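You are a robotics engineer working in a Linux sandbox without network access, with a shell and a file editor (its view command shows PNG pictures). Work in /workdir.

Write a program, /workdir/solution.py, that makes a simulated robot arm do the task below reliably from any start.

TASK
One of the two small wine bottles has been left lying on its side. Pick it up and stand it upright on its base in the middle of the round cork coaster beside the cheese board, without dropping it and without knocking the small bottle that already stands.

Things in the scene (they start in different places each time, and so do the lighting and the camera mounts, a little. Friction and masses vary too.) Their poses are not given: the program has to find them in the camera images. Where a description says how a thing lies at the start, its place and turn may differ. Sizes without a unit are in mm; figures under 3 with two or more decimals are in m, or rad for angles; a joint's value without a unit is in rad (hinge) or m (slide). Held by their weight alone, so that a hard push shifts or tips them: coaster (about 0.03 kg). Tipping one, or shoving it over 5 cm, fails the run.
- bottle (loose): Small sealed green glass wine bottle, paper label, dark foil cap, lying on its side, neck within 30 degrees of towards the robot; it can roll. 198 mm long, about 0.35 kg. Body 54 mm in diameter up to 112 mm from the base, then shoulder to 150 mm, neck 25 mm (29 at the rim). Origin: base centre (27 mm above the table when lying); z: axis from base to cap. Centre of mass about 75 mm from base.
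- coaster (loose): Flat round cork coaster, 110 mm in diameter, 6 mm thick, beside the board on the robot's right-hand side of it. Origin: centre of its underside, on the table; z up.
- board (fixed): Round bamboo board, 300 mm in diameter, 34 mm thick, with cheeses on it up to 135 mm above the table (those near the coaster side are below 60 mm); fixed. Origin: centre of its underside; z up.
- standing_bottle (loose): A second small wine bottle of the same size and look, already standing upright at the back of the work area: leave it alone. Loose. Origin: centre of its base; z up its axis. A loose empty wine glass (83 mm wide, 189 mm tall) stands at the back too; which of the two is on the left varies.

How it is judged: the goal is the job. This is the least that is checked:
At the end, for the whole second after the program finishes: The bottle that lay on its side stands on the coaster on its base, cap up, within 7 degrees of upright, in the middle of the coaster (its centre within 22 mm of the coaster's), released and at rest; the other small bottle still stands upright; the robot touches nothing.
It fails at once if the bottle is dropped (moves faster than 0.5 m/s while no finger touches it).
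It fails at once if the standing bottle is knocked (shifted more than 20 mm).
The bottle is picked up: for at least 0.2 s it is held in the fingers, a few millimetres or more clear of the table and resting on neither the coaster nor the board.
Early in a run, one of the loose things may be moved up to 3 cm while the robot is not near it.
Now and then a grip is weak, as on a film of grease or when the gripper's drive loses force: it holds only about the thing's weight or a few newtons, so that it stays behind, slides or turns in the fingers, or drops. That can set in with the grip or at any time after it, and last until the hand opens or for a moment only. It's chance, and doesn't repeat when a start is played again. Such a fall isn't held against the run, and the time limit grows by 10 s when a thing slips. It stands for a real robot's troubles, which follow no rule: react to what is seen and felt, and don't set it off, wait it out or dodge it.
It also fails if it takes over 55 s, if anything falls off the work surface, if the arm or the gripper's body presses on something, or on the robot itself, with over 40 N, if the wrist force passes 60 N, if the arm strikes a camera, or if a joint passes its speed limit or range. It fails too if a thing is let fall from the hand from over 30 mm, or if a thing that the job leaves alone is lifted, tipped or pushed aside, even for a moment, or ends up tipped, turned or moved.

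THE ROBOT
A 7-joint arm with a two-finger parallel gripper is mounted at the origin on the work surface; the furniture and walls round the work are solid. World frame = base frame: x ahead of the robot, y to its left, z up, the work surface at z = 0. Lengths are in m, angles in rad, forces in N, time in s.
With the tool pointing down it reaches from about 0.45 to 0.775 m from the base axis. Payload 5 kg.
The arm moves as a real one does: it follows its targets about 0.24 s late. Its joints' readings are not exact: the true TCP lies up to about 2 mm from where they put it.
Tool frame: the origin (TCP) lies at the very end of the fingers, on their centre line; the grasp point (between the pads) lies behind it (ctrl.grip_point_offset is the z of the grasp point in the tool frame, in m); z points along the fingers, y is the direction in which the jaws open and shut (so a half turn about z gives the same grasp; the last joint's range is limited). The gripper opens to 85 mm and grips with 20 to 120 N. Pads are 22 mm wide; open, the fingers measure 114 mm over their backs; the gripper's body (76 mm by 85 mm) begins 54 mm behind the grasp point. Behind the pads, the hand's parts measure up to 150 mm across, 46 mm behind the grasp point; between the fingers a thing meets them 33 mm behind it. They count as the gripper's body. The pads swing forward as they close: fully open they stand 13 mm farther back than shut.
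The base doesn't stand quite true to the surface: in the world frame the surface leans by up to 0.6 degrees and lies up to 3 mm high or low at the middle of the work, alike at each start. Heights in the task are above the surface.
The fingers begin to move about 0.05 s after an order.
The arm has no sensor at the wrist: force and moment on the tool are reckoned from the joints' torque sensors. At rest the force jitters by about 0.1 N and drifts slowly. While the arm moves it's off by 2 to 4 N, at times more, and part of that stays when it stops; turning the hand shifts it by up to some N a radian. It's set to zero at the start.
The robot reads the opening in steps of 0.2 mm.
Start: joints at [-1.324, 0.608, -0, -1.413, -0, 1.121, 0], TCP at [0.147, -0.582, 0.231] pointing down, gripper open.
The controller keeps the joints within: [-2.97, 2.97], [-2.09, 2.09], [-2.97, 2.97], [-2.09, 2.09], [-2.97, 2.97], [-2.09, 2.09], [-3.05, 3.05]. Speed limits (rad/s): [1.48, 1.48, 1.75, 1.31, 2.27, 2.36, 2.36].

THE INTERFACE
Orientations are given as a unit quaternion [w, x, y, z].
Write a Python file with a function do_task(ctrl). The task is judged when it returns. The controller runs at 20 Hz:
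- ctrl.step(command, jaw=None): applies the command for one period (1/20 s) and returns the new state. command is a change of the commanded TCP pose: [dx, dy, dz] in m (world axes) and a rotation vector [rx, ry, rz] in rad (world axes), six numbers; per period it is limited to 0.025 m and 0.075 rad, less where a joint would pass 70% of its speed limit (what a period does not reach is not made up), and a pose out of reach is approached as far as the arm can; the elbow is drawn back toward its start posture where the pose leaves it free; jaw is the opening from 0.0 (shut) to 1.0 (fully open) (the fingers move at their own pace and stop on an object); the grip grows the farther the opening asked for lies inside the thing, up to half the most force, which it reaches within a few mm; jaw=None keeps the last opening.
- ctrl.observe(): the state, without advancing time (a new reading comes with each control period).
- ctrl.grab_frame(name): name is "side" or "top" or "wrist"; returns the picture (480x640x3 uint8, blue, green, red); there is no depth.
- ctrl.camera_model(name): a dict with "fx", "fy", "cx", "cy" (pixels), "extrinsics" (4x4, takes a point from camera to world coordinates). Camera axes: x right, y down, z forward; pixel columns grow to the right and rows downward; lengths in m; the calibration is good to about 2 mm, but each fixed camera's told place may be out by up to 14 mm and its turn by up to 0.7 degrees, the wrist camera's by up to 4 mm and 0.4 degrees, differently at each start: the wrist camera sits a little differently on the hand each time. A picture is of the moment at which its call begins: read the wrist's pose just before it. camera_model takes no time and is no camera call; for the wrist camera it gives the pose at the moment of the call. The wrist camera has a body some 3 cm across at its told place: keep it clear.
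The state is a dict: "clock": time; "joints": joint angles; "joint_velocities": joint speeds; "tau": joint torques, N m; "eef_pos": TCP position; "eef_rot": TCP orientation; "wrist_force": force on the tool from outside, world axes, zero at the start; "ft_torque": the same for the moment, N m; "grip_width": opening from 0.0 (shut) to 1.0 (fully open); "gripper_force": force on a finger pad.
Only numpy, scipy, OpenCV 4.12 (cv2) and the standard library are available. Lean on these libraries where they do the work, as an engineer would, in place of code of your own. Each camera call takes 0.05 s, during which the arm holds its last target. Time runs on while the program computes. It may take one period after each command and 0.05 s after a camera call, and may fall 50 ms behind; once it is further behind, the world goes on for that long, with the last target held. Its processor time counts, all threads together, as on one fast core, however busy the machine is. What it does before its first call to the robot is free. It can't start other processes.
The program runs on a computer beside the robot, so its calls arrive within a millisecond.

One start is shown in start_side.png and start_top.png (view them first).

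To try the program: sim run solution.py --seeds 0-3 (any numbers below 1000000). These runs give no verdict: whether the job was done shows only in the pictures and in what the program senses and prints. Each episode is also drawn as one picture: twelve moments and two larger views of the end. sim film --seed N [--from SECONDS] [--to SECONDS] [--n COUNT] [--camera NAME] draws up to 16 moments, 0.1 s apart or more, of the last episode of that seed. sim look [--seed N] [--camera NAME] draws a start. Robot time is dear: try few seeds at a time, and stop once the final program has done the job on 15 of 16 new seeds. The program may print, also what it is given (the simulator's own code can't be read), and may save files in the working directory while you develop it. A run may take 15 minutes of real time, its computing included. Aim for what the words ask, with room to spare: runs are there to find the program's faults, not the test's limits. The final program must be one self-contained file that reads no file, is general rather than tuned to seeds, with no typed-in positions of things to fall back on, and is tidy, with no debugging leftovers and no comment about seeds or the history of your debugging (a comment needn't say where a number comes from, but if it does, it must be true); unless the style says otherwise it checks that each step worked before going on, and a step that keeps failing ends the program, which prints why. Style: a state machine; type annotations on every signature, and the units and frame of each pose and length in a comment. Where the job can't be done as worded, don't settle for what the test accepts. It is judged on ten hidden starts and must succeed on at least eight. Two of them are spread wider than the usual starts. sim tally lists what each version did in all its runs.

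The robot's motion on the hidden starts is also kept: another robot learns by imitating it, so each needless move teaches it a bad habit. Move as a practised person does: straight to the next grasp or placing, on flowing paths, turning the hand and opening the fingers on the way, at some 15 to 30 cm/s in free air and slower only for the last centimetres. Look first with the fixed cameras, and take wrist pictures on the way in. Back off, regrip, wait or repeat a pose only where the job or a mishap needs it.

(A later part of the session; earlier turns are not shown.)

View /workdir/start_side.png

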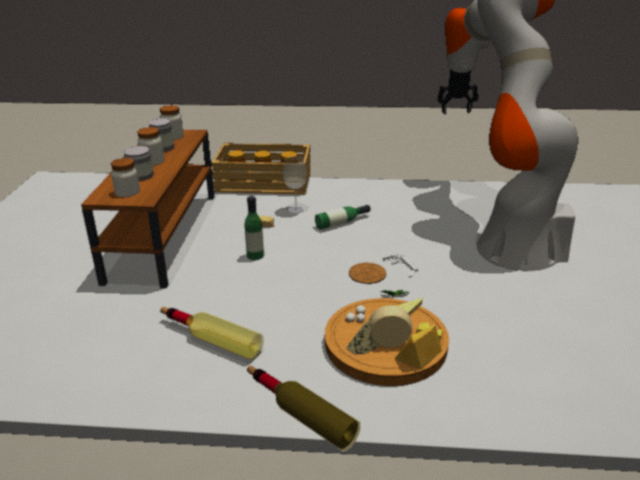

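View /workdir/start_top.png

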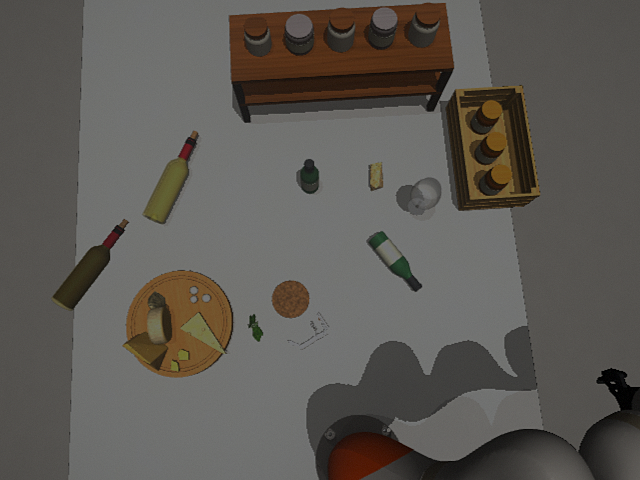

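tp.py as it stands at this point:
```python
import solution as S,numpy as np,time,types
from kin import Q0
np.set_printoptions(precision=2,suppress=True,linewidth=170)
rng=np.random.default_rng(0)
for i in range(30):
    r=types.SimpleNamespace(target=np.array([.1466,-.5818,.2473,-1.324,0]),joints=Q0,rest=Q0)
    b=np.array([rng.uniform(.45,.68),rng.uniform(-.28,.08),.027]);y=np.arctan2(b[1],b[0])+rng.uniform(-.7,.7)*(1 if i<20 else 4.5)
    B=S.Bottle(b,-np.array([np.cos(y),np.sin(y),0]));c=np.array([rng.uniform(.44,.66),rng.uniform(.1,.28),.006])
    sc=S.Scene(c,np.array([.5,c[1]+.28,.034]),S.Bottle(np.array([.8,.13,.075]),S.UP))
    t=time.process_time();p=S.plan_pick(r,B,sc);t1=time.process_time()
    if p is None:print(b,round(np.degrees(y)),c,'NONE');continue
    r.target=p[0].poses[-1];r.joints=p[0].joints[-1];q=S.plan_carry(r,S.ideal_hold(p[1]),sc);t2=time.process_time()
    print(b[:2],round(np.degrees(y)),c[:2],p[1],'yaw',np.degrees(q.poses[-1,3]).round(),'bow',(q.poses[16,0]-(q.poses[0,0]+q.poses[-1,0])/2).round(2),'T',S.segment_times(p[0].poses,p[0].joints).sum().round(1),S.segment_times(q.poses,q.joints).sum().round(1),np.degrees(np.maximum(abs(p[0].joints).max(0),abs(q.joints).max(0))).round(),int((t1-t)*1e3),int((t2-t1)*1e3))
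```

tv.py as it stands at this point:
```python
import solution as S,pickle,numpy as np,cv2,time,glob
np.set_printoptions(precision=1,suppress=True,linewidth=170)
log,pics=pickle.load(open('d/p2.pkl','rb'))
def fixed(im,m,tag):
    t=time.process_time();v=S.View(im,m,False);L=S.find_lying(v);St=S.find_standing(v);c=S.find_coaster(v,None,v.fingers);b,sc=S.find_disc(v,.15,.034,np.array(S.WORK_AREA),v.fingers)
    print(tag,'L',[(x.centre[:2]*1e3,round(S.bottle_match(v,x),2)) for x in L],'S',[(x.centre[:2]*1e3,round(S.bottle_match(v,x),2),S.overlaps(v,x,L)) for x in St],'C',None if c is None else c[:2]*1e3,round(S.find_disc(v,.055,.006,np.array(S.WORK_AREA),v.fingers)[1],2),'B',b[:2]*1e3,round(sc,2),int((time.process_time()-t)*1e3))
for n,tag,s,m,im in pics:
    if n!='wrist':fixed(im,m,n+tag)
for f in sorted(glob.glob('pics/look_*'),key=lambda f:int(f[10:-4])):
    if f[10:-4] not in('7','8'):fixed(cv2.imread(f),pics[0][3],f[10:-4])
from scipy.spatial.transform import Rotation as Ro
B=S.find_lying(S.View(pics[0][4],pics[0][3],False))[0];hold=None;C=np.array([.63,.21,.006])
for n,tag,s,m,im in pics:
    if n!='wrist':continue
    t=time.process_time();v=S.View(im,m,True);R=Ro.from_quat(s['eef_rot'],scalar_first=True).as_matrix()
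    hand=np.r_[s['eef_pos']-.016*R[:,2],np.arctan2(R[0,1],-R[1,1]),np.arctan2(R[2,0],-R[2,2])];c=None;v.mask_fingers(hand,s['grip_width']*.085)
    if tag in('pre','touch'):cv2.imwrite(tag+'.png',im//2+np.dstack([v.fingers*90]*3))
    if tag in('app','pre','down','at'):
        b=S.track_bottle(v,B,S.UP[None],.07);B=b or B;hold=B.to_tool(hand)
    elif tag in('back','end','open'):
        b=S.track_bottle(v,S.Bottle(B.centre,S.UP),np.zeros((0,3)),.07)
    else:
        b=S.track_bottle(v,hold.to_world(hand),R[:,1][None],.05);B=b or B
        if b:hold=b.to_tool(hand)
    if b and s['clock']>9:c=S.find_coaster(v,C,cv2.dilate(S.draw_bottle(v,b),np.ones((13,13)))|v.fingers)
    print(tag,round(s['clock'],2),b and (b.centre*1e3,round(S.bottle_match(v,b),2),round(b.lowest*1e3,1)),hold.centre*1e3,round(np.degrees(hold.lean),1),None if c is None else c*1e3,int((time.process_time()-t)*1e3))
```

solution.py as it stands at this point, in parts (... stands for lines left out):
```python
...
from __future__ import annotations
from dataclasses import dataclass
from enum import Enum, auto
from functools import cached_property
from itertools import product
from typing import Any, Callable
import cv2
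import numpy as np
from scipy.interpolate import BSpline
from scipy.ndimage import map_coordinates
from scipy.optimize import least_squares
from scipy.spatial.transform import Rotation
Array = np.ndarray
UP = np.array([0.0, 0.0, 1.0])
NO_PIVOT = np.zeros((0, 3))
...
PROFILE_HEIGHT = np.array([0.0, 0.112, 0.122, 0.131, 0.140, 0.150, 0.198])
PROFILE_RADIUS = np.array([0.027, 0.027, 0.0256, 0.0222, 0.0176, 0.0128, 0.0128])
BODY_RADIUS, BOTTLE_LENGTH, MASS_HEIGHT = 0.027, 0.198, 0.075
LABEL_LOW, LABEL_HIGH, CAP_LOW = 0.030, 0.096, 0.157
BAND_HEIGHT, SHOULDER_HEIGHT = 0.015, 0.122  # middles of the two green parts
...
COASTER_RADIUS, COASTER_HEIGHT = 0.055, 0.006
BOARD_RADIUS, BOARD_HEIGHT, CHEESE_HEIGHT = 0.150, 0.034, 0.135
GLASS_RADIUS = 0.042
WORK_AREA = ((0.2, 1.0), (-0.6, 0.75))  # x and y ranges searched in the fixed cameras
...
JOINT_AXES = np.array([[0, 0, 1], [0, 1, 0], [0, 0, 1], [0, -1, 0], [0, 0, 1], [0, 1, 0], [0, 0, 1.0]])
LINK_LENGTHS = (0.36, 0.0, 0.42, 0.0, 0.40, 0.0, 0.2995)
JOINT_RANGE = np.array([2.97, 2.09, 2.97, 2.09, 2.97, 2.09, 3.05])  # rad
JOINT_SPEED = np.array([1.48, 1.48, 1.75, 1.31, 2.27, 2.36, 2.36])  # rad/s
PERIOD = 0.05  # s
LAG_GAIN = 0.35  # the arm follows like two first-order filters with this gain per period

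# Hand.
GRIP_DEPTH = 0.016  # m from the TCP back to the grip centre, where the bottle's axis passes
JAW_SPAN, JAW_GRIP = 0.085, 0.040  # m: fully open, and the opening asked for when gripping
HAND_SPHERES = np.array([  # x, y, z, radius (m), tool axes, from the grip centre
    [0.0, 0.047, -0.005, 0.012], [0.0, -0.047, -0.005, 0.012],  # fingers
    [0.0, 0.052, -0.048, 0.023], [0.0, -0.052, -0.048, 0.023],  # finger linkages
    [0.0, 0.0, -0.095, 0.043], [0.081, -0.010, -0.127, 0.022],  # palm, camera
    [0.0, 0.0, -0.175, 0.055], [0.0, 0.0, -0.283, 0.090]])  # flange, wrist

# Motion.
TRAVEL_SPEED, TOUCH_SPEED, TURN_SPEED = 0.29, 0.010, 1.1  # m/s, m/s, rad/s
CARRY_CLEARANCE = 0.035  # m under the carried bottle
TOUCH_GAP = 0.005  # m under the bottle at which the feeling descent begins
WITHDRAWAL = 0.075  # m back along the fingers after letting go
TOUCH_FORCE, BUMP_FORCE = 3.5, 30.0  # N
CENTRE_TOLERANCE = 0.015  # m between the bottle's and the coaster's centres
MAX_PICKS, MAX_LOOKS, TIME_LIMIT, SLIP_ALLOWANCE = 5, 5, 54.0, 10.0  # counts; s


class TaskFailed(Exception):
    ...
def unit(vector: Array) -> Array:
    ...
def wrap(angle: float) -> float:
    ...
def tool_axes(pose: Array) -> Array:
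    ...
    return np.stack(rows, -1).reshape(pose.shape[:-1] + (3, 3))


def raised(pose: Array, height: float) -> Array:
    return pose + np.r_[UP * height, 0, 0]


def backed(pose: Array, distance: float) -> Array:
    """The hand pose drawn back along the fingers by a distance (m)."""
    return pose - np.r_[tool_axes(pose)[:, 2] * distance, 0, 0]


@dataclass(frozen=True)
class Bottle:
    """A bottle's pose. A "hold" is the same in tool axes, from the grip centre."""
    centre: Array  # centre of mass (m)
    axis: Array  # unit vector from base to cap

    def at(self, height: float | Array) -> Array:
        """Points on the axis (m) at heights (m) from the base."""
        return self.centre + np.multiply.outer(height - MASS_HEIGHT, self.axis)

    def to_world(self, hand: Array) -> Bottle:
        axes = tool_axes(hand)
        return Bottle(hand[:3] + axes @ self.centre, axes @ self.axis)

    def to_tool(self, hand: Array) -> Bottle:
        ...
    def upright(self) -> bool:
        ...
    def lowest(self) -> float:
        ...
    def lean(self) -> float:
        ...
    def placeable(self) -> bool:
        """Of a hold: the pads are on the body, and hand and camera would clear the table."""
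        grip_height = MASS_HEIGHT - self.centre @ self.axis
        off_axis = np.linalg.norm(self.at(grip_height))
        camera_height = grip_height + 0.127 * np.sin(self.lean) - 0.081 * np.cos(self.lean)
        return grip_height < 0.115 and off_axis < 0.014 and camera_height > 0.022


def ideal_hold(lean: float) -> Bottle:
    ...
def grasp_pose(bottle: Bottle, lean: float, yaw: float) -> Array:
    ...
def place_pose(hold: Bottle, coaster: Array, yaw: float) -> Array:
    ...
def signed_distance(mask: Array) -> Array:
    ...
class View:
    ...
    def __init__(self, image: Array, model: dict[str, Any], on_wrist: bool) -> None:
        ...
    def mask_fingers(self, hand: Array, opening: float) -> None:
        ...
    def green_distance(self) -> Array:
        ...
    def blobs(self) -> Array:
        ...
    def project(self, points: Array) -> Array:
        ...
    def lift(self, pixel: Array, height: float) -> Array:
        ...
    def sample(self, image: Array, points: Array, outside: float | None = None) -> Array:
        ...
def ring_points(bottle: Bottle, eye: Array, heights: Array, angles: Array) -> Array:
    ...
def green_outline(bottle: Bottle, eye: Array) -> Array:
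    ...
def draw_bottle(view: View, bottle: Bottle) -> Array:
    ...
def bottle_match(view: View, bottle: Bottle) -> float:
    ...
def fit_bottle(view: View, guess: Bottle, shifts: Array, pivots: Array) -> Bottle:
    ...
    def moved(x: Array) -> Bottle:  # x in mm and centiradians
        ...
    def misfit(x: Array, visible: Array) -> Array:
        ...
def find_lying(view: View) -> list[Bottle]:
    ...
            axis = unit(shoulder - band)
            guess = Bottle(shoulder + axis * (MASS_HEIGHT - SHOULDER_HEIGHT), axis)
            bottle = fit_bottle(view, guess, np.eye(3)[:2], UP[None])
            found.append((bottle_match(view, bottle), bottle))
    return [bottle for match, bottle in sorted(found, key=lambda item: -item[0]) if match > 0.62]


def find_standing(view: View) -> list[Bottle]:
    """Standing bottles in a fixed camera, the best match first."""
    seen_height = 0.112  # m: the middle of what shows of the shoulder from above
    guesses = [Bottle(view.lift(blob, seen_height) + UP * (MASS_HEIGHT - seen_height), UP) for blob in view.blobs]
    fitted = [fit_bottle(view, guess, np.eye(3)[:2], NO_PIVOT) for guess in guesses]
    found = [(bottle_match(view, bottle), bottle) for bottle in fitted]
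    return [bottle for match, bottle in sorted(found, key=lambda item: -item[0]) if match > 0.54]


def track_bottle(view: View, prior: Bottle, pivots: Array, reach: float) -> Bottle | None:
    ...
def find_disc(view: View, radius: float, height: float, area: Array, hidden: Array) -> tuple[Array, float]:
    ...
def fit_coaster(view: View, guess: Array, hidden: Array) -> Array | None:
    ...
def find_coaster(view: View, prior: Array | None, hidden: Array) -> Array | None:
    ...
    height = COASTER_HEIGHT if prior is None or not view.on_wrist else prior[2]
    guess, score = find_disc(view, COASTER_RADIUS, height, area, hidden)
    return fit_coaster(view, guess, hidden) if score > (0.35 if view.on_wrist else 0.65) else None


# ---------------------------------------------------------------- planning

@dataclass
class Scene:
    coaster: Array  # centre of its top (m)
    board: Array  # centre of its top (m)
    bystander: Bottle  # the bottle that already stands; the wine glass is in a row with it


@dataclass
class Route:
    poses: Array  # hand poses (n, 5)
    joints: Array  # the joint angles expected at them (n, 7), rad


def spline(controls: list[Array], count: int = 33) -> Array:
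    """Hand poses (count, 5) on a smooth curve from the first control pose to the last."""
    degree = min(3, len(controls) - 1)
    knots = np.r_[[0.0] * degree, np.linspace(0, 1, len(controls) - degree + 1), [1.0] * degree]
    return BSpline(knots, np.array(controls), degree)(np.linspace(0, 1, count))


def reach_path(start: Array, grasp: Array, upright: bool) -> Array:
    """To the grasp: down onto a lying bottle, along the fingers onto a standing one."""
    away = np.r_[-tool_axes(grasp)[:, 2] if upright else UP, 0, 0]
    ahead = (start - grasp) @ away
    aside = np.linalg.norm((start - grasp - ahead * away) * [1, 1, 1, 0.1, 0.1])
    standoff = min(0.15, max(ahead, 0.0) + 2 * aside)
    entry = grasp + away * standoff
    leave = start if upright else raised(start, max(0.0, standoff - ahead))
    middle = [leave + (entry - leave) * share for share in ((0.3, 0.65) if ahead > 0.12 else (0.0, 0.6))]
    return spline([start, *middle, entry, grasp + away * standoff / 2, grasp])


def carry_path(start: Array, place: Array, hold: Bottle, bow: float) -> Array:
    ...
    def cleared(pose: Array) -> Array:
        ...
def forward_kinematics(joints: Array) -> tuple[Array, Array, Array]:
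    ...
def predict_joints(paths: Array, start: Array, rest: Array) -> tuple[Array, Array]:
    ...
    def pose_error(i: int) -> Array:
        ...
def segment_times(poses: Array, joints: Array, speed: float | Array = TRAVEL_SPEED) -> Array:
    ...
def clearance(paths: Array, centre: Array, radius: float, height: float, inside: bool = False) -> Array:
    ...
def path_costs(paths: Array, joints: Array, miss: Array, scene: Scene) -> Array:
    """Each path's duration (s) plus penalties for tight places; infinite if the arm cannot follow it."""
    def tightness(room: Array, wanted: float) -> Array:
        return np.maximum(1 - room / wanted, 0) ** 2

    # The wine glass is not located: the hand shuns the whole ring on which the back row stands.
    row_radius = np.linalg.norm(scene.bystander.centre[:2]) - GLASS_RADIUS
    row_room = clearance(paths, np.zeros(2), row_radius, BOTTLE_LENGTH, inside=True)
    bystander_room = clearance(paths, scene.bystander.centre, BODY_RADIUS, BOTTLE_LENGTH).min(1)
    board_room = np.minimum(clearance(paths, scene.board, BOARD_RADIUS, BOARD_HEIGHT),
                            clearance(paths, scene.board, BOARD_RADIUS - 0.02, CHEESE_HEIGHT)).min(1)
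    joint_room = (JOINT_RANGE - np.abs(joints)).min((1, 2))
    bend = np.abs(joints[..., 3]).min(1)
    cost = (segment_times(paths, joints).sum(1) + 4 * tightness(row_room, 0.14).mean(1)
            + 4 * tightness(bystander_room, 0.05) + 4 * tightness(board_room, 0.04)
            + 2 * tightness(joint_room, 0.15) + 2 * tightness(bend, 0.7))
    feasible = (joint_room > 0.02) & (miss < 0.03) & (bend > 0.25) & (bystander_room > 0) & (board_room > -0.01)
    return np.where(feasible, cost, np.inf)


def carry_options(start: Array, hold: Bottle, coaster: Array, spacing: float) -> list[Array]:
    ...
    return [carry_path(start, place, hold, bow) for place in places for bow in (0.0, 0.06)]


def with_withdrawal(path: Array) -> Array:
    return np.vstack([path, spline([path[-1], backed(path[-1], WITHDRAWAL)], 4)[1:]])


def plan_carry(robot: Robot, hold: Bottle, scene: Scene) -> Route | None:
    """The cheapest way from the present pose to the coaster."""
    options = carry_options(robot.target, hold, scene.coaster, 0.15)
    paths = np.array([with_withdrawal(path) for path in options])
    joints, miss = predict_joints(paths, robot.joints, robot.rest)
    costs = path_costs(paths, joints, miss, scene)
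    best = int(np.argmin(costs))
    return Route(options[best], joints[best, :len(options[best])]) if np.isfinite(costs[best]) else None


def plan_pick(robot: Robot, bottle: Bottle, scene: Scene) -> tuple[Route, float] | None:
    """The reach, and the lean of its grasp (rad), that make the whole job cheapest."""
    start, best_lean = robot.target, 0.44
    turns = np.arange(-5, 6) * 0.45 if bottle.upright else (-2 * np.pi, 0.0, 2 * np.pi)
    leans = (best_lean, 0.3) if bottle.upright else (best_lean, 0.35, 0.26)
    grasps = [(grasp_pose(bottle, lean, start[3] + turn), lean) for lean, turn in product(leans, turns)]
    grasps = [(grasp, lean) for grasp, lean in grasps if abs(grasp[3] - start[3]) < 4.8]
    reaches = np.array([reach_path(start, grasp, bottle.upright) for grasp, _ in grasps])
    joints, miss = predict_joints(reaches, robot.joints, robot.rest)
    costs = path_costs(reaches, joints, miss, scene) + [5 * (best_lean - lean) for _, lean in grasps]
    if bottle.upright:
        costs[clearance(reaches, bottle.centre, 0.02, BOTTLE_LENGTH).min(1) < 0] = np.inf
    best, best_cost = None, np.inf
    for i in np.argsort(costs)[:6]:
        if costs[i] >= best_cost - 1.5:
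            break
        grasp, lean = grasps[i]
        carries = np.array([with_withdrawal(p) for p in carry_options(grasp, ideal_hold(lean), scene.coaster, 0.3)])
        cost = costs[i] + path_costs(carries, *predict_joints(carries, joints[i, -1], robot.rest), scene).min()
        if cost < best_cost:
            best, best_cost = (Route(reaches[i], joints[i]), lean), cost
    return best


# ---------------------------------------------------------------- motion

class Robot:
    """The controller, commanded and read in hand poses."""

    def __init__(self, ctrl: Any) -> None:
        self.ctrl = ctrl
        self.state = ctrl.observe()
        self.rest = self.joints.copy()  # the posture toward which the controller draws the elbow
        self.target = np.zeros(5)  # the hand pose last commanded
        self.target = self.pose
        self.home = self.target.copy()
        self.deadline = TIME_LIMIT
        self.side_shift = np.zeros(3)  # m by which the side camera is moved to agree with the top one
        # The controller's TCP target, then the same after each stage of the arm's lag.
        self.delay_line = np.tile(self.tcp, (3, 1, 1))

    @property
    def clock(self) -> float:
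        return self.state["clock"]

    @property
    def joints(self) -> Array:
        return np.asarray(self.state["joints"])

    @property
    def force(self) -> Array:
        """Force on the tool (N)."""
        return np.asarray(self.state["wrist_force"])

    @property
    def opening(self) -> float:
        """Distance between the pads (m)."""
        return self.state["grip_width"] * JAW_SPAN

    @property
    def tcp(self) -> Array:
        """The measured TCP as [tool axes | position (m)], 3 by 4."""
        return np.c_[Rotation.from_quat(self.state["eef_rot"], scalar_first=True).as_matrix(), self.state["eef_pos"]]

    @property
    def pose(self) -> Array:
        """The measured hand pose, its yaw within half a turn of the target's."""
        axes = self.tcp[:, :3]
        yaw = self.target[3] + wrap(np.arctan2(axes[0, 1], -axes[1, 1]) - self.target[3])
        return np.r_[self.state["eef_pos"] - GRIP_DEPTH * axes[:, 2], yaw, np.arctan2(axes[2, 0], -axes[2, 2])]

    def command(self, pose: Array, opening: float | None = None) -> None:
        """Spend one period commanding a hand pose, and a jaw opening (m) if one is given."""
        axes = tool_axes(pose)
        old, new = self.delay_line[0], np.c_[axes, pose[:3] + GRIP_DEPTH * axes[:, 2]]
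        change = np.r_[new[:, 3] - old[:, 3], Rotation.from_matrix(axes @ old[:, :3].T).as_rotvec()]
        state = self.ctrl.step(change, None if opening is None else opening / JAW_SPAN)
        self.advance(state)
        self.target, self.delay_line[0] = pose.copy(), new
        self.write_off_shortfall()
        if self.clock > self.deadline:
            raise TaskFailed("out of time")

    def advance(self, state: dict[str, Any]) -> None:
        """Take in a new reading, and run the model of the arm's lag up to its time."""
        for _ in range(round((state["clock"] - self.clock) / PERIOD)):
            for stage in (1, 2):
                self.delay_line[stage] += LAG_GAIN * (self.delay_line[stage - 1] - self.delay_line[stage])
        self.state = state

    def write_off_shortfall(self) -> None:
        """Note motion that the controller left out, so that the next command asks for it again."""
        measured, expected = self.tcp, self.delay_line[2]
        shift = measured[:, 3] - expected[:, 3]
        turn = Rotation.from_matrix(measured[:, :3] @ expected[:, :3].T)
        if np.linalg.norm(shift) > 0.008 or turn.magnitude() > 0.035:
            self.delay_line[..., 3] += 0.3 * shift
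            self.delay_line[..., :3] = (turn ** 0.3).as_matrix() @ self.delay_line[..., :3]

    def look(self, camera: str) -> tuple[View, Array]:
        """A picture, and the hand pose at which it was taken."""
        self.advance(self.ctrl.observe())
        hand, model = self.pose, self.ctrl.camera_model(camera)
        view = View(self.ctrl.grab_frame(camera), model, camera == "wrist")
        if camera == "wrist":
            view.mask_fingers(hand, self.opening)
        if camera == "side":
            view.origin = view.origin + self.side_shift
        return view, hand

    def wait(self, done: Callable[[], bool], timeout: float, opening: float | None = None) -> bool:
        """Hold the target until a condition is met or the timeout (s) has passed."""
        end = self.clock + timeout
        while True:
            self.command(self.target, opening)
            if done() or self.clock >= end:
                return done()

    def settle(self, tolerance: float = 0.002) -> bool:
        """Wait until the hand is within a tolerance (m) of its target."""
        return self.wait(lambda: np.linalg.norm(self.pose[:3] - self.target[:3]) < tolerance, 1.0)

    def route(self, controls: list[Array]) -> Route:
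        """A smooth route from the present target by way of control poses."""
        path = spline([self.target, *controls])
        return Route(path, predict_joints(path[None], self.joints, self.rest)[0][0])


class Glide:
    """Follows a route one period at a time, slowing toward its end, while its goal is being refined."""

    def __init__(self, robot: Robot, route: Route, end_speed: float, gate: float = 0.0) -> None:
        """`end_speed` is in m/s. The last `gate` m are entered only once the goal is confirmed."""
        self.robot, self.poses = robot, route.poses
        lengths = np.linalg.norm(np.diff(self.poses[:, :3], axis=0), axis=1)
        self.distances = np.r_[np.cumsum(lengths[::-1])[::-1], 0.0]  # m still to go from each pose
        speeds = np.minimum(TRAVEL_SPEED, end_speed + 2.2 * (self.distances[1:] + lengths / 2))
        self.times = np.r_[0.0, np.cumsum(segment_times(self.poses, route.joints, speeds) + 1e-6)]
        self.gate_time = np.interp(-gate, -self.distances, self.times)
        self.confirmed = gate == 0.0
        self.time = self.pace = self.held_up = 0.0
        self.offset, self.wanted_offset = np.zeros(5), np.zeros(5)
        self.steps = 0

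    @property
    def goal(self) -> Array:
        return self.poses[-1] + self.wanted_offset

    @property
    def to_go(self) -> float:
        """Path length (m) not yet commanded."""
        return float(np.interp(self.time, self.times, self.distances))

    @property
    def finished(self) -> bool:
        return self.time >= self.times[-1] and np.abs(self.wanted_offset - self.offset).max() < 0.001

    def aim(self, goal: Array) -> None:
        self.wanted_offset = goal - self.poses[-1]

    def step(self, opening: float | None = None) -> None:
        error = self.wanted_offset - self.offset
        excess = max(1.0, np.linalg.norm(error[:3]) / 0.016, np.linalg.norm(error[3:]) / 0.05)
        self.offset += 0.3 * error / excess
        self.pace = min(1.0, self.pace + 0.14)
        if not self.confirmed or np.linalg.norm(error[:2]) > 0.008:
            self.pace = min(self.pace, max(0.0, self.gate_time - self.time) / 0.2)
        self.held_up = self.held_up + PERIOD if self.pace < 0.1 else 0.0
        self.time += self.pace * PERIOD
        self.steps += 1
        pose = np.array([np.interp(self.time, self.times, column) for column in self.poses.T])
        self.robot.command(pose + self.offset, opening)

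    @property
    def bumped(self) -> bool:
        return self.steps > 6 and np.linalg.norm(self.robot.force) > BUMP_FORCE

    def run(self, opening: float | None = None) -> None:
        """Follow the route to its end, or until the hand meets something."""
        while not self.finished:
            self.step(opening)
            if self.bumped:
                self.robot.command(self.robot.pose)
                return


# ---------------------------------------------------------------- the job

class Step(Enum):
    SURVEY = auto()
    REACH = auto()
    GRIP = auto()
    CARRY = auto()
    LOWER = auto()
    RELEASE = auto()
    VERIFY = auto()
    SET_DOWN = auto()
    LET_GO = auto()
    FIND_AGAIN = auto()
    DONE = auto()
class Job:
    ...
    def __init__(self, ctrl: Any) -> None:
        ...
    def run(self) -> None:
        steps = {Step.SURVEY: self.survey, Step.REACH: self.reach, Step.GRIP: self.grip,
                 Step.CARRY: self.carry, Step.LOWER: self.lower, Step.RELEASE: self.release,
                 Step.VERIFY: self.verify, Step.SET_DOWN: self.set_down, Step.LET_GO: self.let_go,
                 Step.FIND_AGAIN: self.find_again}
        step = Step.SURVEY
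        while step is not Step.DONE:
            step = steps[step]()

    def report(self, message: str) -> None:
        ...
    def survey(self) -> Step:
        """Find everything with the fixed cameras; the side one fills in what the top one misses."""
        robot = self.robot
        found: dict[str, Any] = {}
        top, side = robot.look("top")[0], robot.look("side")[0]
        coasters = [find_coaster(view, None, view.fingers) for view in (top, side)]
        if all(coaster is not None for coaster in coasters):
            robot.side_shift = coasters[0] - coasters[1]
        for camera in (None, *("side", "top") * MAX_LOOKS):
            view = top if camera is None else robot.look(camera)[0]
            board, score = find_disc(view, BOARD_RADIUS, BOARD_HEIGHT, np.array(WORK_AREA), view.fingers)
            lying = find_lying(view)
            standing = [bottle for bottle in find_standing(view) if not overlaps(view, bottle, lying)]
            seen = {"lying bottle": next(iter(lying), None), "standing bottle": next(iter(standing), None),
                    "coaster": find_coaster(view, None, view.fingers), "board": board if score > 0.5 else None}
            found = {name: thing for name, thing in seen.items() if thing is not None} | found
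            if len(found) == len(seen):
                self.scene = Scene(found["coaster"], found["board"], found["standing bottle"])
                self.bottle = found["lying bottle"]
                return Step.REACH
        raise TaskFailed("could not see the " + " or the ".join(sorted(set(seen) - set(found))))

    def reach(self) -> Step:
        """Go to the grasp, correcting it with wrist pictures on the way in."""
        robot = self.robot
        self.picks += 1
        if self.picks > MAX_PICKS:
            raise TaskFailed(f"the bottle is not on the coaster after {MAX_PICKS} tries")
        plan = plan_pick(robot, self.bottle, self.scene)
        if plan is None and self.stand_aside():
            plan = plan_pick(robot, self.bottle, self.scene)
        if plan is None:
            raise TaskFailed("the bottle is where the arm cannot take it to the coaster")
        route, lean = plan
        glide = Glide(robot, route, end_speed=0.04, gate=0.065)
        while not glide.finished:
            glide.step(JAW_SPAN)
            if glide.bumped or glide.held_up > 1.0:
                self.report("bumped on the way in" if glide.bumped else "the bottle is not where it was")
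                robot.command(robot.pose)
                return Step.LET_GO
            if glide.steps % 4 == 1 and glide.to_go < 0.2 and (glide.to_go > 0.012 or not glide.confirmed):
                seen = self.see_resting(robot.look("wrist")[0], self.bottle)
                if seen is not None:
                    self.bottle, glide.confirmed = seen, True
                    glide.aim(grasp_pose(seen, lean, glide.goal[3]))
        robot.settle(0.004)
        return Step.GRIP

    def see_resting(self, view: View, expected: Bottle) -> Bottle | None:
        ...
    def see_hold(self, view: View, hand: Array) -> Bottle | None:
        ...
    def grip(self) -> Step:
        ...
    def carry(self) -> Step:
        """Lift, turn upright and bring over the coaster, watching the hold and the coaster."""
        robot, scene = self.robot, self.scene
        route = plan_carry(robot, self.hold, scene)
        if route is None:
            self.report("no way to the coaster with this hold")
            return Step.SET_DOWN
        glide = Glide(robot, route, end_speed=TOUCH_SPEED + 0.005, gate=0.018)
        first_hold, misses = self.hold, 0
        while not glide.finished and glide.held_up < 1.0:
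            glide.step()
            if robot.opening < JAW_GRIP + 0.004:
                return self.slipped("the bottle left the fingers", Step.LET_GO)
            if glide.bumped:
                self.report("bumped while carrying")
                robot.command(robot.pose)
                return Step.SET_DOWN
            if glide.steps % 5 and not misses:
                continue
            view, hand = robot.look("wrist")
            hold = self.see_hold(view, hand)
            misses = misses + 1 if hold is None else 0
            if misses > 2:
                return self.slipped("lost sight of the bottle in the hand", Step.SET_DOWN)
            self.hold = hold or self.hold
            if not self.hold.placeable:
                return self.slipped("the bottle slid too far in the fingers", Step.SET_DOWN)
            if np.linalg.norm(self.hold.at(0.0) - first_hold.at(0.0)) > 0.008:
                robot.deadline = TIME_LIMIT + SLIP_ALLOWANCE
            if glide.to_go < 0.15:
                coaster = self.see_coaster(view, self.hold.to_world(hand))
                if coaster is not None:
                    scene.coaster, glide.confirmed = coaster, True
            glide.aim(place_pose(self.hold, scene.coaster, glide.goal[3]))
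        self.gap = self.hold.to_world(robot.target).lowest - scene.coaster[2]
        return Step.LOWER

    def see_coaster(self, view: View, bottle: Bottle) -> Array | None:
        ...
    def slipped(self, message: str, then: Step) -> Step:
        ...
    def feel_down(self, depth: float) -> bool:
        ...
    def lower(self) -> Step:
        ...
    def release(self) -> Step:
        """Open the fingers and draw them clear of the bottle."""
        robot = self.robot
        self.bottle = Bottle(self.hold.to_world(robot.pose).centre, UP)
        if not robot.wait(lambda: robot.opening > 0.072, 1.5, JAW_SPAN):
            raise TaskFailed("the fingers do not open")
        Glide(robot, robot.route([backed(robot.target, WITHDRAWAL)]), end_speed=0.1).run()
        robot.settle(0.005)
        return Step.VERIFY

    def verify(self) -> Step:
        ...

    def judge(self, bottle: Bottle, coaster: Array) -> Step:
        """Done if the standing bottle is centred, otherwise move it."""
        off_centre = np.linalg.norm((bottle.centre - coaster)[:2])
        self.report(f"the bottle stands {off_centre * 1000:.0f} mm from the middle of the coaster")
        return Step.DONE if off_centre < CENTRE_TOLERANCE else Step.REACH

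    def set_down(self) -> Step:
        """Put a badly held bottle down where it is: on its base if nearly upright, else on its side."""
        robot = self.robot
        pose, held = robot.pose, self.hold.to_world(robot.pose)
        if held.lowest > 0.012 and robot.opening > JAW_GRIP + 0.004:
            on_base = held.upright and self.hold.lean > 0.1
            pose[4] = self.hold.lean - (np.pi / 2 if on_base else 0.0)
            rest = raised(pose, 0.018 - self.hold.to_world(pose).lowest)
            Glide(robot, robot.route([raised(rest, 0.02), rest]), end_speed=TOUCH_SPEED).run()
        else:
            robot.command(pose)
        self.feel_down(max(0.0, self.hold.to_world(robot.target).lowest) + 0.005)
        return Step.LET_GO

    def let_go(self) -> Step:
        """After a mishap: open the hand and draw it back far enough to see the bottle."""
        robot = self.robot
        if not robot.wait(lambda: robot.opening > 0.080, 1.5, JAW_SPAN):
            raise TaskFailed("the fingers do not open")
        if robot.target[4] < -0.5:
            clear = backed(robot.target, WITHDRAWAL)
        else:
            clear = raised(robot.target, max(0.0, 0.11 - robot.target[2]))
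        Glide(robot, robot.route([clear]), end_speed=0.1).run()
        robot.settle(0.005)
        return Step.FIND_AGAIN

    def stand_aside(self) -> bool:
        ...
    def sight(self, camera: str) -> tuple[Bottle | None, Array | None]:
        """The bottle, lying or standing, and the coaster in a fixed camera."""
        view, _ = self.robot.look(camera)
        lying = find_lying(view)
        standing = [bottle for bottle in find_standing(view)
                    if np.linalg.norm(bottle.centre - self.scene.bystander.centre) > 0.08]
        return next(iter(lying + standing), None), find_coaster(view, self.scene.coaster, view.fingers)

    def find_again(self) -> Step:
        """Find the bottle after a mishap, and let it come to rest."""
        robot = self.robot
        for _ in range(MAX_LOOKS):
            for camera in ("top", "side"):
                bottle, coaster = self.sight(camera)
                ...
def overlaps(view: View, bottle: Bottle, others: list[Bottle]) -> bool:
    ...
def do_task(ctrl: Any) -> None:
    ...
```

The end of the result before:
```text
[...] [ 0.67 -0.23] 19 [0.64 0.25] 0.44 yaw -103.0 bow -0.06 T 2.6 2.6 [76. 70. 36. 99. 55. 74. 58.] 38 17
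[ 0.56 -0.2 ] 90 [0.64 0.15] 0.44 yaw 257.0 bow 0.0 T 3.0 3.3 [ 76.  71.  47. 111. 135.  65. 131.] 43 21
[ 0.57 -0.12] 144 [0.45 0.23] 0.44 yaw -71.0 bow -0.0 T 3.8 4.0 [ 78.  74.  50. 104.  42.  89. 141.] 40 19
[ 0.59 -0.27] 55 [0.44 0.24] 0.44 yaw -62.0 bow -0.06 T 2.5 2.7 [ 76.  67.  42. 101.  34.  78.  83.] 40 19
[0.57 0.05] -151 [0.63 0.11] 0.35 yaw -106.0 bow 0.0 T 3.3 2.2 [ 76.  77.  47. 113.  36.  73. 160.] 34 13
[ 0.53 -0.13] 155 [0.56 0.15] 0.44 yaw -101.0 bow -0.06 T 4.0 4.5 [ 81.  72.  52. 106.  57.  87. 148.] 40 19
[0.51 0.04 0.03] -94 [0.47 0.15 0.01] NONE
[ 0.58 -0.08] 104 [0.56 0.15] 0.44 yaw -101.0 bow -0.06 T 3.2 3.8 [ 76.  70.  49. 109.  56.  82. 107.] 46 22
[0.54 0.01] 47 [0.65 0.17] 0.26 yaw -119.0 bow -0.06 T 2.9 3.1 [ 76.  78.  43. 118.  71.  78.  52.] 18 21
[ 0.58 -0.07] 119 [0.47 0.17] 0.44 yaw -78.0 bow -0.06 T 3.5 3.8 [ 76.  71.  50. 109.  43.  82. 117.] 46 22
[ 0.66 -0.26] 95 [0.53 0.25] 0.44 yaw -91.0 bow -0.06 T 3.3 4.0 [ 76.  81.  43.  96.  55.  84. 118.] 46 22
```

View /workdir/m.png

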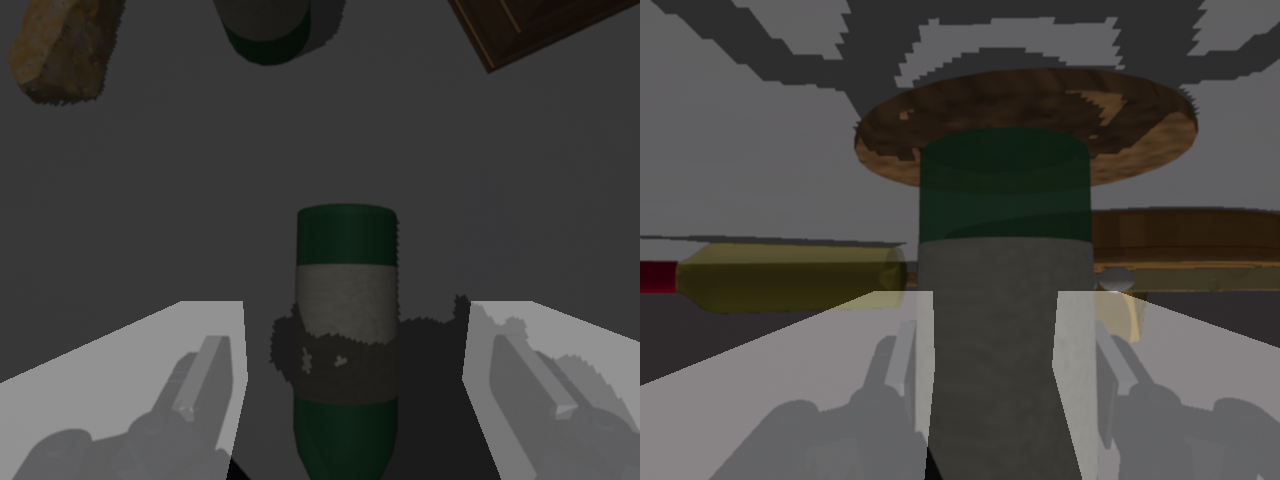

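```bash
cd /workdir; python3 - <<'E'
s=open('solution.py').read()
def rep(a,b):
    global s
    assert s.count(a)==1,(s.count(a),a)
    s=s.replace(a,b)
rep('''def reach_path(start: Array, grasp: Array, upright: bool) -> Array:
    """To the grasp: down onto a lying bottle, along the fingers onto a standing one."""
''','''def between(start: Array, end: Array, share: float, swing: float) -> Array:
    """A pose part of the way along: on the straight line (swing 0) or on an arc about the base (swing 1)."""
    pose = start + (end - start) * share
    radius = np.interp(share, (0, 1), (np.linalg.norm(start[:2]), np.linalg.norm(end[:2])))
    pose[:2] += swing * (radius * unit(pose[:2]) - pose[:2])
    return pose


def reach_path(start: Array, grasp: Array, upright: bool, swing: float) -> Array:
    """To the grasp: down onto a lying bottle, along the fingers onto a standing one."""
''')
rep("middle = [leave + (entry - leave) * share for share","middle = [between(leave, entry, share, swing) for share")
rep('''    cost = (segment_times(paths, joints).sum(1) + 4 * tightness(row_room, 0.14).mean(1)
''','''    length = np.linalg.norm(np.diff(paths[..., :3], axis=1), axis=-1).sum(1)
    cost = (segment_times(paths, joints).sum(1) + 5 * length + 5 * tightness(row_room, 0.12).mean(1)
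''')
a=s.index("def plan_pick(");b=s.index("# ---------------------------------------------------------------- motion")
s=s[:a]+'''def plan_reaches(robot: Robot, bottle: Bottle, scene: Scene, leans: tuple[float, ...]) -> list[Pick]:
    """The feasible ways to grip the bottle at the given leans (rad, best first), the cheapest first."""
    start, picks = robot.target, []
    turns = np.arange(-5, 6) * 0.45 if bottle.upright else (-2 * np.pi, 0.0, 2 * np.pi)
    grasps = [(grasp_pose(bottle, lean, start[3] + turn), lean) for lean, turn in product(leans, turns)]
    grasps = [(grasp, lean) for grasp, lean in grasps if abs(grasp[3] - start[3]) < 4.8]
    swings = (0.0, 0.7, 1.4)
    paths = np.array([[reach_path(start, grasp, bottle.upright, swing) for swing in swings] for grasp, _ in grasps])
    paths = paths.reshape(-1, *paths.shape[2:])
    joints, miss = predict_joints(paths, robot.joints, robot.rest)
    costs = path_costs(paths, joints, miss, scene)
    if bottle.upright:
        costs[clearance(paths, bottle.centre, 0.02, BOTTLE_LENGTH).min(1) < 0] = np.inf
    for (_, lean), rows in zip(grasps, np.arange(len(paths)).reshape(-1, len(swings))):
        best = rows[np.argmin(costs[rows])]
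        if np.isfinite(costs[best]):
            picks.append(Pick(Route(paths[best], joints[best]), lean, costs[best] + 6 * abs(lean - leans[0])))
    return sorted(picks, key=lambda pick: pick.cost)


def plan_pick(robot: Robot, bottle: Bottle, scene: Scene) -> Pick | None:
    """The pick that makes the whole job cheapest; failing that, one from which to shift the bottle."""
    best, best_cost = None, np.inf
    for pick in plan_reaches(robot, bottle, scene, LEANS[:3] if bottle.upright else LEANS)[:6]:
        if pick.cost + 2.5 > best_cost:
            break
        options = carry_options(pick.route.poses[-1], ideal_hold(pick.lean), scene.coaster, 0.3)
        paths = np.array([with_withdrawal(path) for path in options])
        cost = pick.cost + path_costs(paths, *predict_joints(paths, pick.route.joints[-1], robot.rest), scene).min()
        if cost < best_cost:
            best, best_cost = pick, cost
    if best is None and not bottle.upright:
        return next(iter(plan_reaches(robot, bottle, scene, SHIFTING_LEANS)), None)
    return best


def plan_shift(robot: Robot, hold: Bottle, scene: Scene) -> Route | None:
    """The cheapest way to lay the bottle in easy reach, neck toward the robot, clear of the coaster."""
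    start, paths = robot.target, []
    for bearing in np.arctan2(scene.coaster[1], scene.coaster[0]) - np.array([0.3, 0.45, 0.6]):
        spot = np.array([EASY_REACH * np.cos(bearing), EASY_REACH * np.sin(bearing), 0.0, bearing, hold.lean])
        spot = raised(spot, SET_DOWN_GAP - hold.to_world(spot).lowest)
        paths += [carry_path(start, spot + [0, 0, 0, turn, 0], hold, 0.0) for turn in (-2 * np.pi, 0.0, 2 * np.pi)]
    return cheapest(robot, np.array(paths), scene)


'''+s[b:]
a=s.index("def plan_carry(");b=s.index("def plan_reaches")
s=s[:a]+'''def cheapest(robot: Robot, paths: Array, scene: Scene) -> Route | None:
    """The best of some paths from the present pose, counting the withdrawal after each."""
    extended = np.array([with_withdrawal(path) for path in paths])
    joints, miss = predict_joints(extended, robot.joints, robot.rest)
    costs = path_costs(extended, joints, miss, scene)
    best = int(np.argmin(costs))
    return Route(paths[best], joints[best, :paths.shape[1]]) if np.isfinite(costs[best]) else None


def plan_carry(robot: Robot, hold: Bottle, scene: Scene) -> Route | None:
    """The cheapest way from the present pose to the coaster."""
    return cheapest(robot, np.array(carry_options(robot.target, hold, scene.coaster, 0.15)), scene)


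'''+s[b:]
rep('''    return np.vstack([path, spline([path[-1], backed(path[-1], WITHDRAWAL)], 4)[1:]])
''','''    return np.vstack([path, spline([path[-1], withdrawn(path[-1])], 4)[1:]])
''')
rep('''def backed(pose: Array, distance: float) -> Array:
    """The hand pose drawn back along the fingers by a distance (m)."""
    return pose - np.r_[tool_axes(pose)[:, 2] * distance, 0, 0]
''','''def withdrawn(pose: Array) -> Array:
    """The hand pose clear of the bottle: back along the fingers if they point sideways, else higher."""
    if pose[4] < -0.5:
        return pose - np.r_[tool_axes(pose)[:, 2] * WITHDRAWAL, 0, 0]
    return raised(pose, max(0.0, BODY_RADIUS + WITHDRAWAL - pose[2]))
''')
rep("robot.route([backed(robot.target, WITHDRAWAL)])","robot.route([withdrawn(robot.target)])")
rep('''        if robot.target[4] < -0.5:
            clear = backed(robot.target, WITHDRAWAL)
        else:
            clear = raised(robot.target, max(0.0, 0.11 - robot.target[2]))
        Glide(robot, robot.route([clear]), end_speed=0.1).run()
''','''        Glide(robot, robot.route([withdrawn(robot.target)]), end_speed=0.1).run()
''')
rep('''def spline(''','''@dataclass
class Pick:
    route: Route  # ends at the grasp
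    lean: float  # rad by which the fingers lean toward the bottle's base
    cost: float


def spline(''')
rep("JAW_SPAN, JAW_GRIP =","LEANS = (0.44, 0.35, 0.27, 0.20)  # rad, best first, of grasps from which the bottle can be stood up\nSHIFTING_LEANS = (0.0, 0.15, -0.15, 0.3, -0.3)  # rad, of grasps that only serve to move it\nJAW_SPAN, JAW_GRIP =")
rep("WITHDRAWAL = 0.075  # m back along the fingers after letting go","SET_DOWN_GAP = 0.012  # the same where the surface has not been measured\nWITHDRAWAL = 0.075  # m the hand draws back after letting go\nEASY_REACH = 0.57  # m from the base axis")
rep("and camera_height > 0.022","and camera_height > 0.016")
rep('''        plan = plan_pick(robot, self.bottle, self.scene)
        if plan is None and self.stand_aside():
            plan = plan_pick(robot, self.bottle, self.scene)
        if plan is None:
            raise TaskFailed("the bottle is where the arm cannot take it to the coaster")
        route, lean = plan
        glide = Glide(robot, route, end''','''        pick = plan_pick(robot, self.bottle, self.scene)
        if pick is None and self.stand_aside():
            pick = plan_pick(robot, self.bottle, self.scene)
        if pick is None:
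            raise TaskFailed("the bottle is where the arm cannot grip it")
        glide = Glide(robot, pick.route, end''')
rep("grasp_pose(seen, lean,","grasp_pose(seen, pick.lean,")
rep('''        route = plan_carry(robot, self.hold, scene)
        if route is None:
            self.report("no way to the coaster with this hold")
            return Step.SET_DOWN
''','''        route = plan_carry(robot, self.hold, scene) if self.hold.placeable else None
        if route is None:
            self.report("no way to the coaster with this hold")
            return Step.SHIFT
''')
rep('''    def set_down(self)''','''    def shift(self) -> Step:
        """Lay the bottle where it can be gripped better."""
        route = plan_shift(self.robot, self.hold, self.scene)
        if route is not None:
            Glide(self.robot, route, end_speed=0.02).run()
        return Step.SET_DOWN

    def set_down(self)''')
rep("    SET_DOWN = auto()","    SHIFT = auto()\n    SET_DOWN = auto()")
rep('''Step.VERIFY: self.verify, Step.SET_DOWN: self.set_down, Step.LET_GO: self.let_go,
                 Step.FIND''','''Step.VERIFY: self.verify, Step.SHIFT: self.shift, Step.SET_DOWN: self.set_down,
                 Step.LET_GO: self.let_go, Step.FIND''')
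rep("if held.lowest > 0.012 and","if held.lowest > 0.03 and")
rep("rest = raised(pose, 0.018 - self","rest = raised(pose, SET_DOWN_GAP + COASTER_HEIGHT - self")
rep("def find_standing(view: View) ->","def find_standing(view: View, least_match: float) ->")
rep("if match > 0.54]","if match > least_match]")
rep("find_standing(view) if not overlaps(view, bottle, lying)]","find_standing(view, 0.4)\n                        if not overlaps(view, bottle, lying) and np.linalg.norm(bottle.centre[:2]) > EASY_REACH]")
rep("find_standing(view)\n","find_standing(view, 0.56)\n")
open('solution.py','w').write(s)
t=open('tp.py').read().replace("p[0]","p.route").replace("p[1]","p.lean").replace("q=S.plan_carry(r,S.ideal_hold(p.lean),sc)","q=(S.plan_carry if p.lean in S.LEANS else S.plan_shift)(r,S.ideal_hold(p.lean),sc)")
open('tp.py','w').write(t)
E
sed -i 's/find_standing(v)/find_standing(v,.4)/' tv.py;OMP_NUM_THREADS=1 python3 tv.py | sed 's/np.float64//g;s/array//g;s/np\.//g' | grep '^16'; OMP_NUM_THREADS=1 python3 tp.py
cat > harness.py <<'E'

# ---- development harness
import pickle as _pk, time as _tm
_do=do_task
class _Spy:
    def __init__(s,c): s.c=c; s.log=[]; s.pics=[]; s.state=''; s.fault=None
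    def __getattr__(s,n): return getattr(s.c,n)
    def step(s,cmd,jaw=None):
        if s.fault: jaw=s.fault(s,jaw)
        r=s.c.step(cmd,jaw); s.log.append((s.state,np.array(cmd),jaw,r)); return r
    def grab_frame(s,n):
        st=s.c.observe(); m=s.c.camera_model(n); im=s.c.grab_frame(n); s.pics.append((n,s.state,st,m,im)); return im
def do_task(ctrl):
    np.set_printoptions(precision=1,suppress=True,linewidth=200)
    spy=_Spy(ctrl); spy.fault=globals().get('_fault'); out=[]
    for name in [x.name.lower() for x in Step if x is not Step.DONE]:
        def mk(f,name):
            def g(self):
                spy.state=name; spy.job=self; n=len(spy.log); r=f(self); t='%s>%.2f'%(name,self.robot.clock)
                L=spy.log[n:]
                if name in('survey','find_again'): t+=' B%s yaw%.0f r%.0f C%s S%s'%(self.bottle.centre*1e3,np.degrees(np.arctan2(-self.bottle.axis[1],-self.bottle.axis[0])),np.hypot(*self.bottle.centre[:2])*1e3,self.scene.coaster[:2]*1e3,self.scene.bystander.centre[:2]*1e3)
                if name=='reach': t+=' B%s'%(self.bottle.centre*1e3)
                if name in('grip','carry') and hasattr(self,'hold'): t+=' H%s %.1f'%(self.hold.centre*1e3,np.degrees(self.hold.lean))
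                if name=='carry': t+=' C%s yaw%.0f'%(self.scene.coaster*1e3,np.degrees(self.robot.target[3]))
                if name=='lower': t+=' gap%.1f'%((self.hold.to_world(self.robot.pose).lowest-self.scene.coaster[2])*1e3)
                if L: t+=' F%.0f'%max(np.linalg.norm(l[3]['wrist_force']) for l in L)
                out.append(t); return r
            return g
        setattr(Job,name,mk(getattr(Job,name),name))
    try: _do(spy)
    finally:
        print(' | '.join(out).replace('| reach','\n reach').replace('| carry','\n carry'))
        f='d/run_%d.pkl'%(_tm.time()*1000%1e9); print(f,len(spy.pics),'pics'); _pk.dump((spy.log,spy.pics),open(f,'wb'))
E
cat solution.py harness.py > dev.py; sim run dev.py --seeds 1-2
```

```text
16 L [(([ 526.8, -207.4]), (0.81)), (([ 542.4, -216.7]), (0.65))] S [(([ 488.9, -184. ]), (0.44), True), (([ 580.2, -235.7]), (0.41), True)] C [497.4 234.8] 1.0 B [504.3 540. ] 0.91 75
[ 0.6  -0.18] -54 [0.44 0.25] 0.44 yaw -70.0 bow -0.0 T 2.5 1.7 [ 76.  66.  32. 107.  35.  64.  72.] 49 13
[ 0.66 -0.06] 13 [0.56 0.27] 0.44 yaw -90.0 bow -0.06 T 2.9 2.3 [ 76.  68.  33. 110.  50.  68.  53.] 57 18
[ 0.64 -0.28] 5 [0.45 0.23] 0.44 yaw -63.0 bow -0.06 T 2.4 2.1 [76. 66. 27. 98. 33. 74. 41.] 54 17
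[0.49 0.03] 7 [0.51 0.18] 0.2 yaw -88.0 bow -0.0 T 2.9 2.2 [ 76.  75.  33. 116.  46.  74.  45.] 19 19
[ 0.46 -0.24] -14 [0.58 0.21] 0.2 yaw -96.0 bow -0.06 T 2.1 2.1 [ 76.  77.  36. 112.  53.  70.  44.] 41 15
[0.54 0.08] 47 [0.59 0.22] 0.35 yaw -96.0 bow -0.06 T 3.1 2.8 [ 76.  71.  38. 113.  53.  75.  50.] 64 21
[ 0.61 -0.14] -42 [0.6  0.19] 0.44 yaw -98.0 bow -0.06 T 2.6 1.8 [ 76.  69.  34. 109.  48.  64.  65.] 48 13
[ 0.52 -0.11] 20 [0.65 0.16] 0.35 yaw -110.0 bow -0.06 T 2.5 2.7 [ 76.  72.  35. 113.  62.  71.  51.] 61 19
[ 0.58 -0.16] -8 [0.51 0.17] 0.44 yaw -80.0 bow -0.06 T 2.5 2.0 [ 76.  66.  26. 111.  41.  68.  43.] 51 18
[ 0.65 -0.2 ] -7 [0.46 0.25] 0.44 yaw -70.0 bow -0.06 T 2.6 1.9 [ 76.  66.  29. 103.  38.  68.  44.] 51 16
[ 0.63 -0.19] 13 [0.45 0.16] 0.44 yaw -62.0 bow -0.06 T 2.6 2.0 [ 76.  66.  30. 104.  30.  78.  38.] 57 17
[ 0.48 -0.12] 10 [0.49 0.11] 0.2 yaw -86.0 bow -0.0 T 2.4 2.2 [ 76.  73.  27. 114.  43.  81.  39.] 34 19
[ 0.54 -0.21] -54 [0.57 0.15] 0.44 yaw -92.0 bow -0.0 T 2.4 1.7 [ 76.  68.  31. 111.  43.  64.  70.] 46 13
[ 0.6  -0.21] 16 [0.52 0.12] 0.44 yaw -86.0 bow -0.06 T 2.5 2.4 [ 76.  65.  33. 105.  42.  74.  42.] 59 19
[0.59 0.05] 0 [0.65 0.19] 0.44 yaw -108.0 bow -0.06 T 3.1 2.4 [ 76.  69.  35. 111.  57.  64.  59.] 54 17
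[ 0.55 -0.06] 34 [0.65 0.18] 0.44 yaw -109.0 bow -0.06 T 2.7 3.0 [ 76.  68.  39. 112.  60.  70.  54.] 63 21
[ 0.62 -0.1 ] -7 [0.61 0.17] 0.44 yaw -100.0 bow -0.06 T 2.8 2.2 [ 76.  68.  31. 111.  51.  66.  54.] 53 17
[ 0.62 -0.02] 32 [0.47 0.23] 0.44 yaw -64.0 bow -0.06 T 3.0 2.3 [ 76.  67.  35. 105.  34.  75.  42.] 60 19
[0.66 0.07] -33 [0.63 0.28] 0.44 yaw -101.0 bow -0.06 T 3.3 1.9 [ 76.  73.  41. 102.  49.  64.  78.] 45 14
[ 0.67 -0.23] 19 [0.64 0.25] 0.44 yaw -103.0 bow -0.06 T 2.6 2.6 [76. 70. 36. 99. 55. 74. 58.] 59 18
[ 0.56 -0.2 ] 90 [0.64 0.15] 0.44 yaw 257.0 bow 0.0 T 3.0 3.3 [ 76.  71.  47. 111. 135.  65. 131.] 69 23
[ 0.57 -0.12] 144 [0.45 0.23] 0.44 yaw -71.0 bow -0.0 T 3.8 4.0 [ 78.  74.  50. 104.  42.  89. 141.] 63 21
[ 0.59 -0.27] 55 [0.44 0.24] 0.44 yaw -62.0 bow -0.0 T 2.5 2.7 [76. 67. 42. 99. 34. 83. 83.] 63 21
[0.57 0.05] -151 [0.63 0.11] 0.44 yaw -106.0 bow 0.0 T 3.1 2.2 [ 76.  72.  42. 102.  38.  80. 159.] 48 14
[ 0.53 -0.13] 155 [0.56 0.15] 0.44 yaw -101.0 bow -0.06 T 4.0 4.5 [ 81.  72.  52. 106.  57.  87. 148.] 59 19
[0.51 0.04] -94 [0.47 0.15] 0.44 yaw -72.0 bow -0.0 T 3.0 1.8 [ 76.  68.  35. 112.  28.  64. 134.] 26 14
[ 0.58 -0.08] 104 [0.56 0.15] 0.44 yaw -92.0 bow -0.06 T 3.2 3.7 [ 76.  70.  49. 109.  48.  84. 107.] 68 23
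[0.54 0.01] 47 [0.65 0.17] 0.44 yaw -110.0 bow -0.06 T 2.9 3.1 [ 76.  68.  43. 113.  61.  72.  54.] 66 22
[ 0.58 -0.07] 119 [0.47 0.17] 0.44 yaw -78.0 bow -0.0 T 3.5 3.7 [ 76.  71.  50. 109.  43.  87. 117.] 69 23
[ 0.66 -0.26] 95 [0.53 0.25] 0.44 yaw -91.0 bow -0.06 T 3.3 4.0 [ 76.  81.  43.  96.  55.  84. 118.] 71 25
seed 1: ran (11.81 s, 0.11 s of it while the program computed)
  peaks (forces smoothed over 0.04 s; joint_speed as a share of its limit): {'wrist_N': 25.3, 'joint_speed': 0.5}
  printed:
     10.5 s: the bottle stands 1 mm from the middle of the coaster
    survey>0.05 B[611.6   0.2  27. ] yaw37 r612 C[509.  165.4] S[784.4 173.3] 
     reach>4.36 B[617.8 -18.9  29.9] F11 | grip>4.66 H[ 0.6 -2.2  0.4] 25.2 F29 
     carry>8.71 H[ 0.7 -2.1  0.1] 25.6 C[523.  149.6  12.2] yaw-81 F28 | lower>9.36 gap1.0 F9 | release>10.46 F8 | verify>10.46
    d/run_221896598.pkl 23 pics
seed 2: ran (10.85 s, 0.1 s of it while the program computed)
  peaks (forces smoothed over 0.04 s; joint_speed as a share of its limit): {'wrist_N': 32.37, 'joint_speed': 0.43}
  printed:
      9.5 s: the bottle stands 1 mm from the middle of the coaster
    survey>0.05 B[ 490.  -186.5   27. ] yaw-16 r524 C[569.1 246.3] S[ 772.7 -252.9] 
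     reach>3.60 B[ 472.3 -187.2   28.9] F4 | grip>3.90 H[ 0.6  0.7 -0.4] 15.0 F41 
     carry>7.75 H[ 0.6  0.8 -0.5] 15.8 C[565.3 271.6  13.3] yaw-90 F36 | lower>8.40 gap0.9 F8 | release>9.50 F11 | verify>9.50
    d/run_221899034.pkl 22 pics
seed 1 drawn, picture: /workdir/pics/film_4_1.png
seed 2 drawn, picture: /workdir/pics/film_4_2.png
2 run
```

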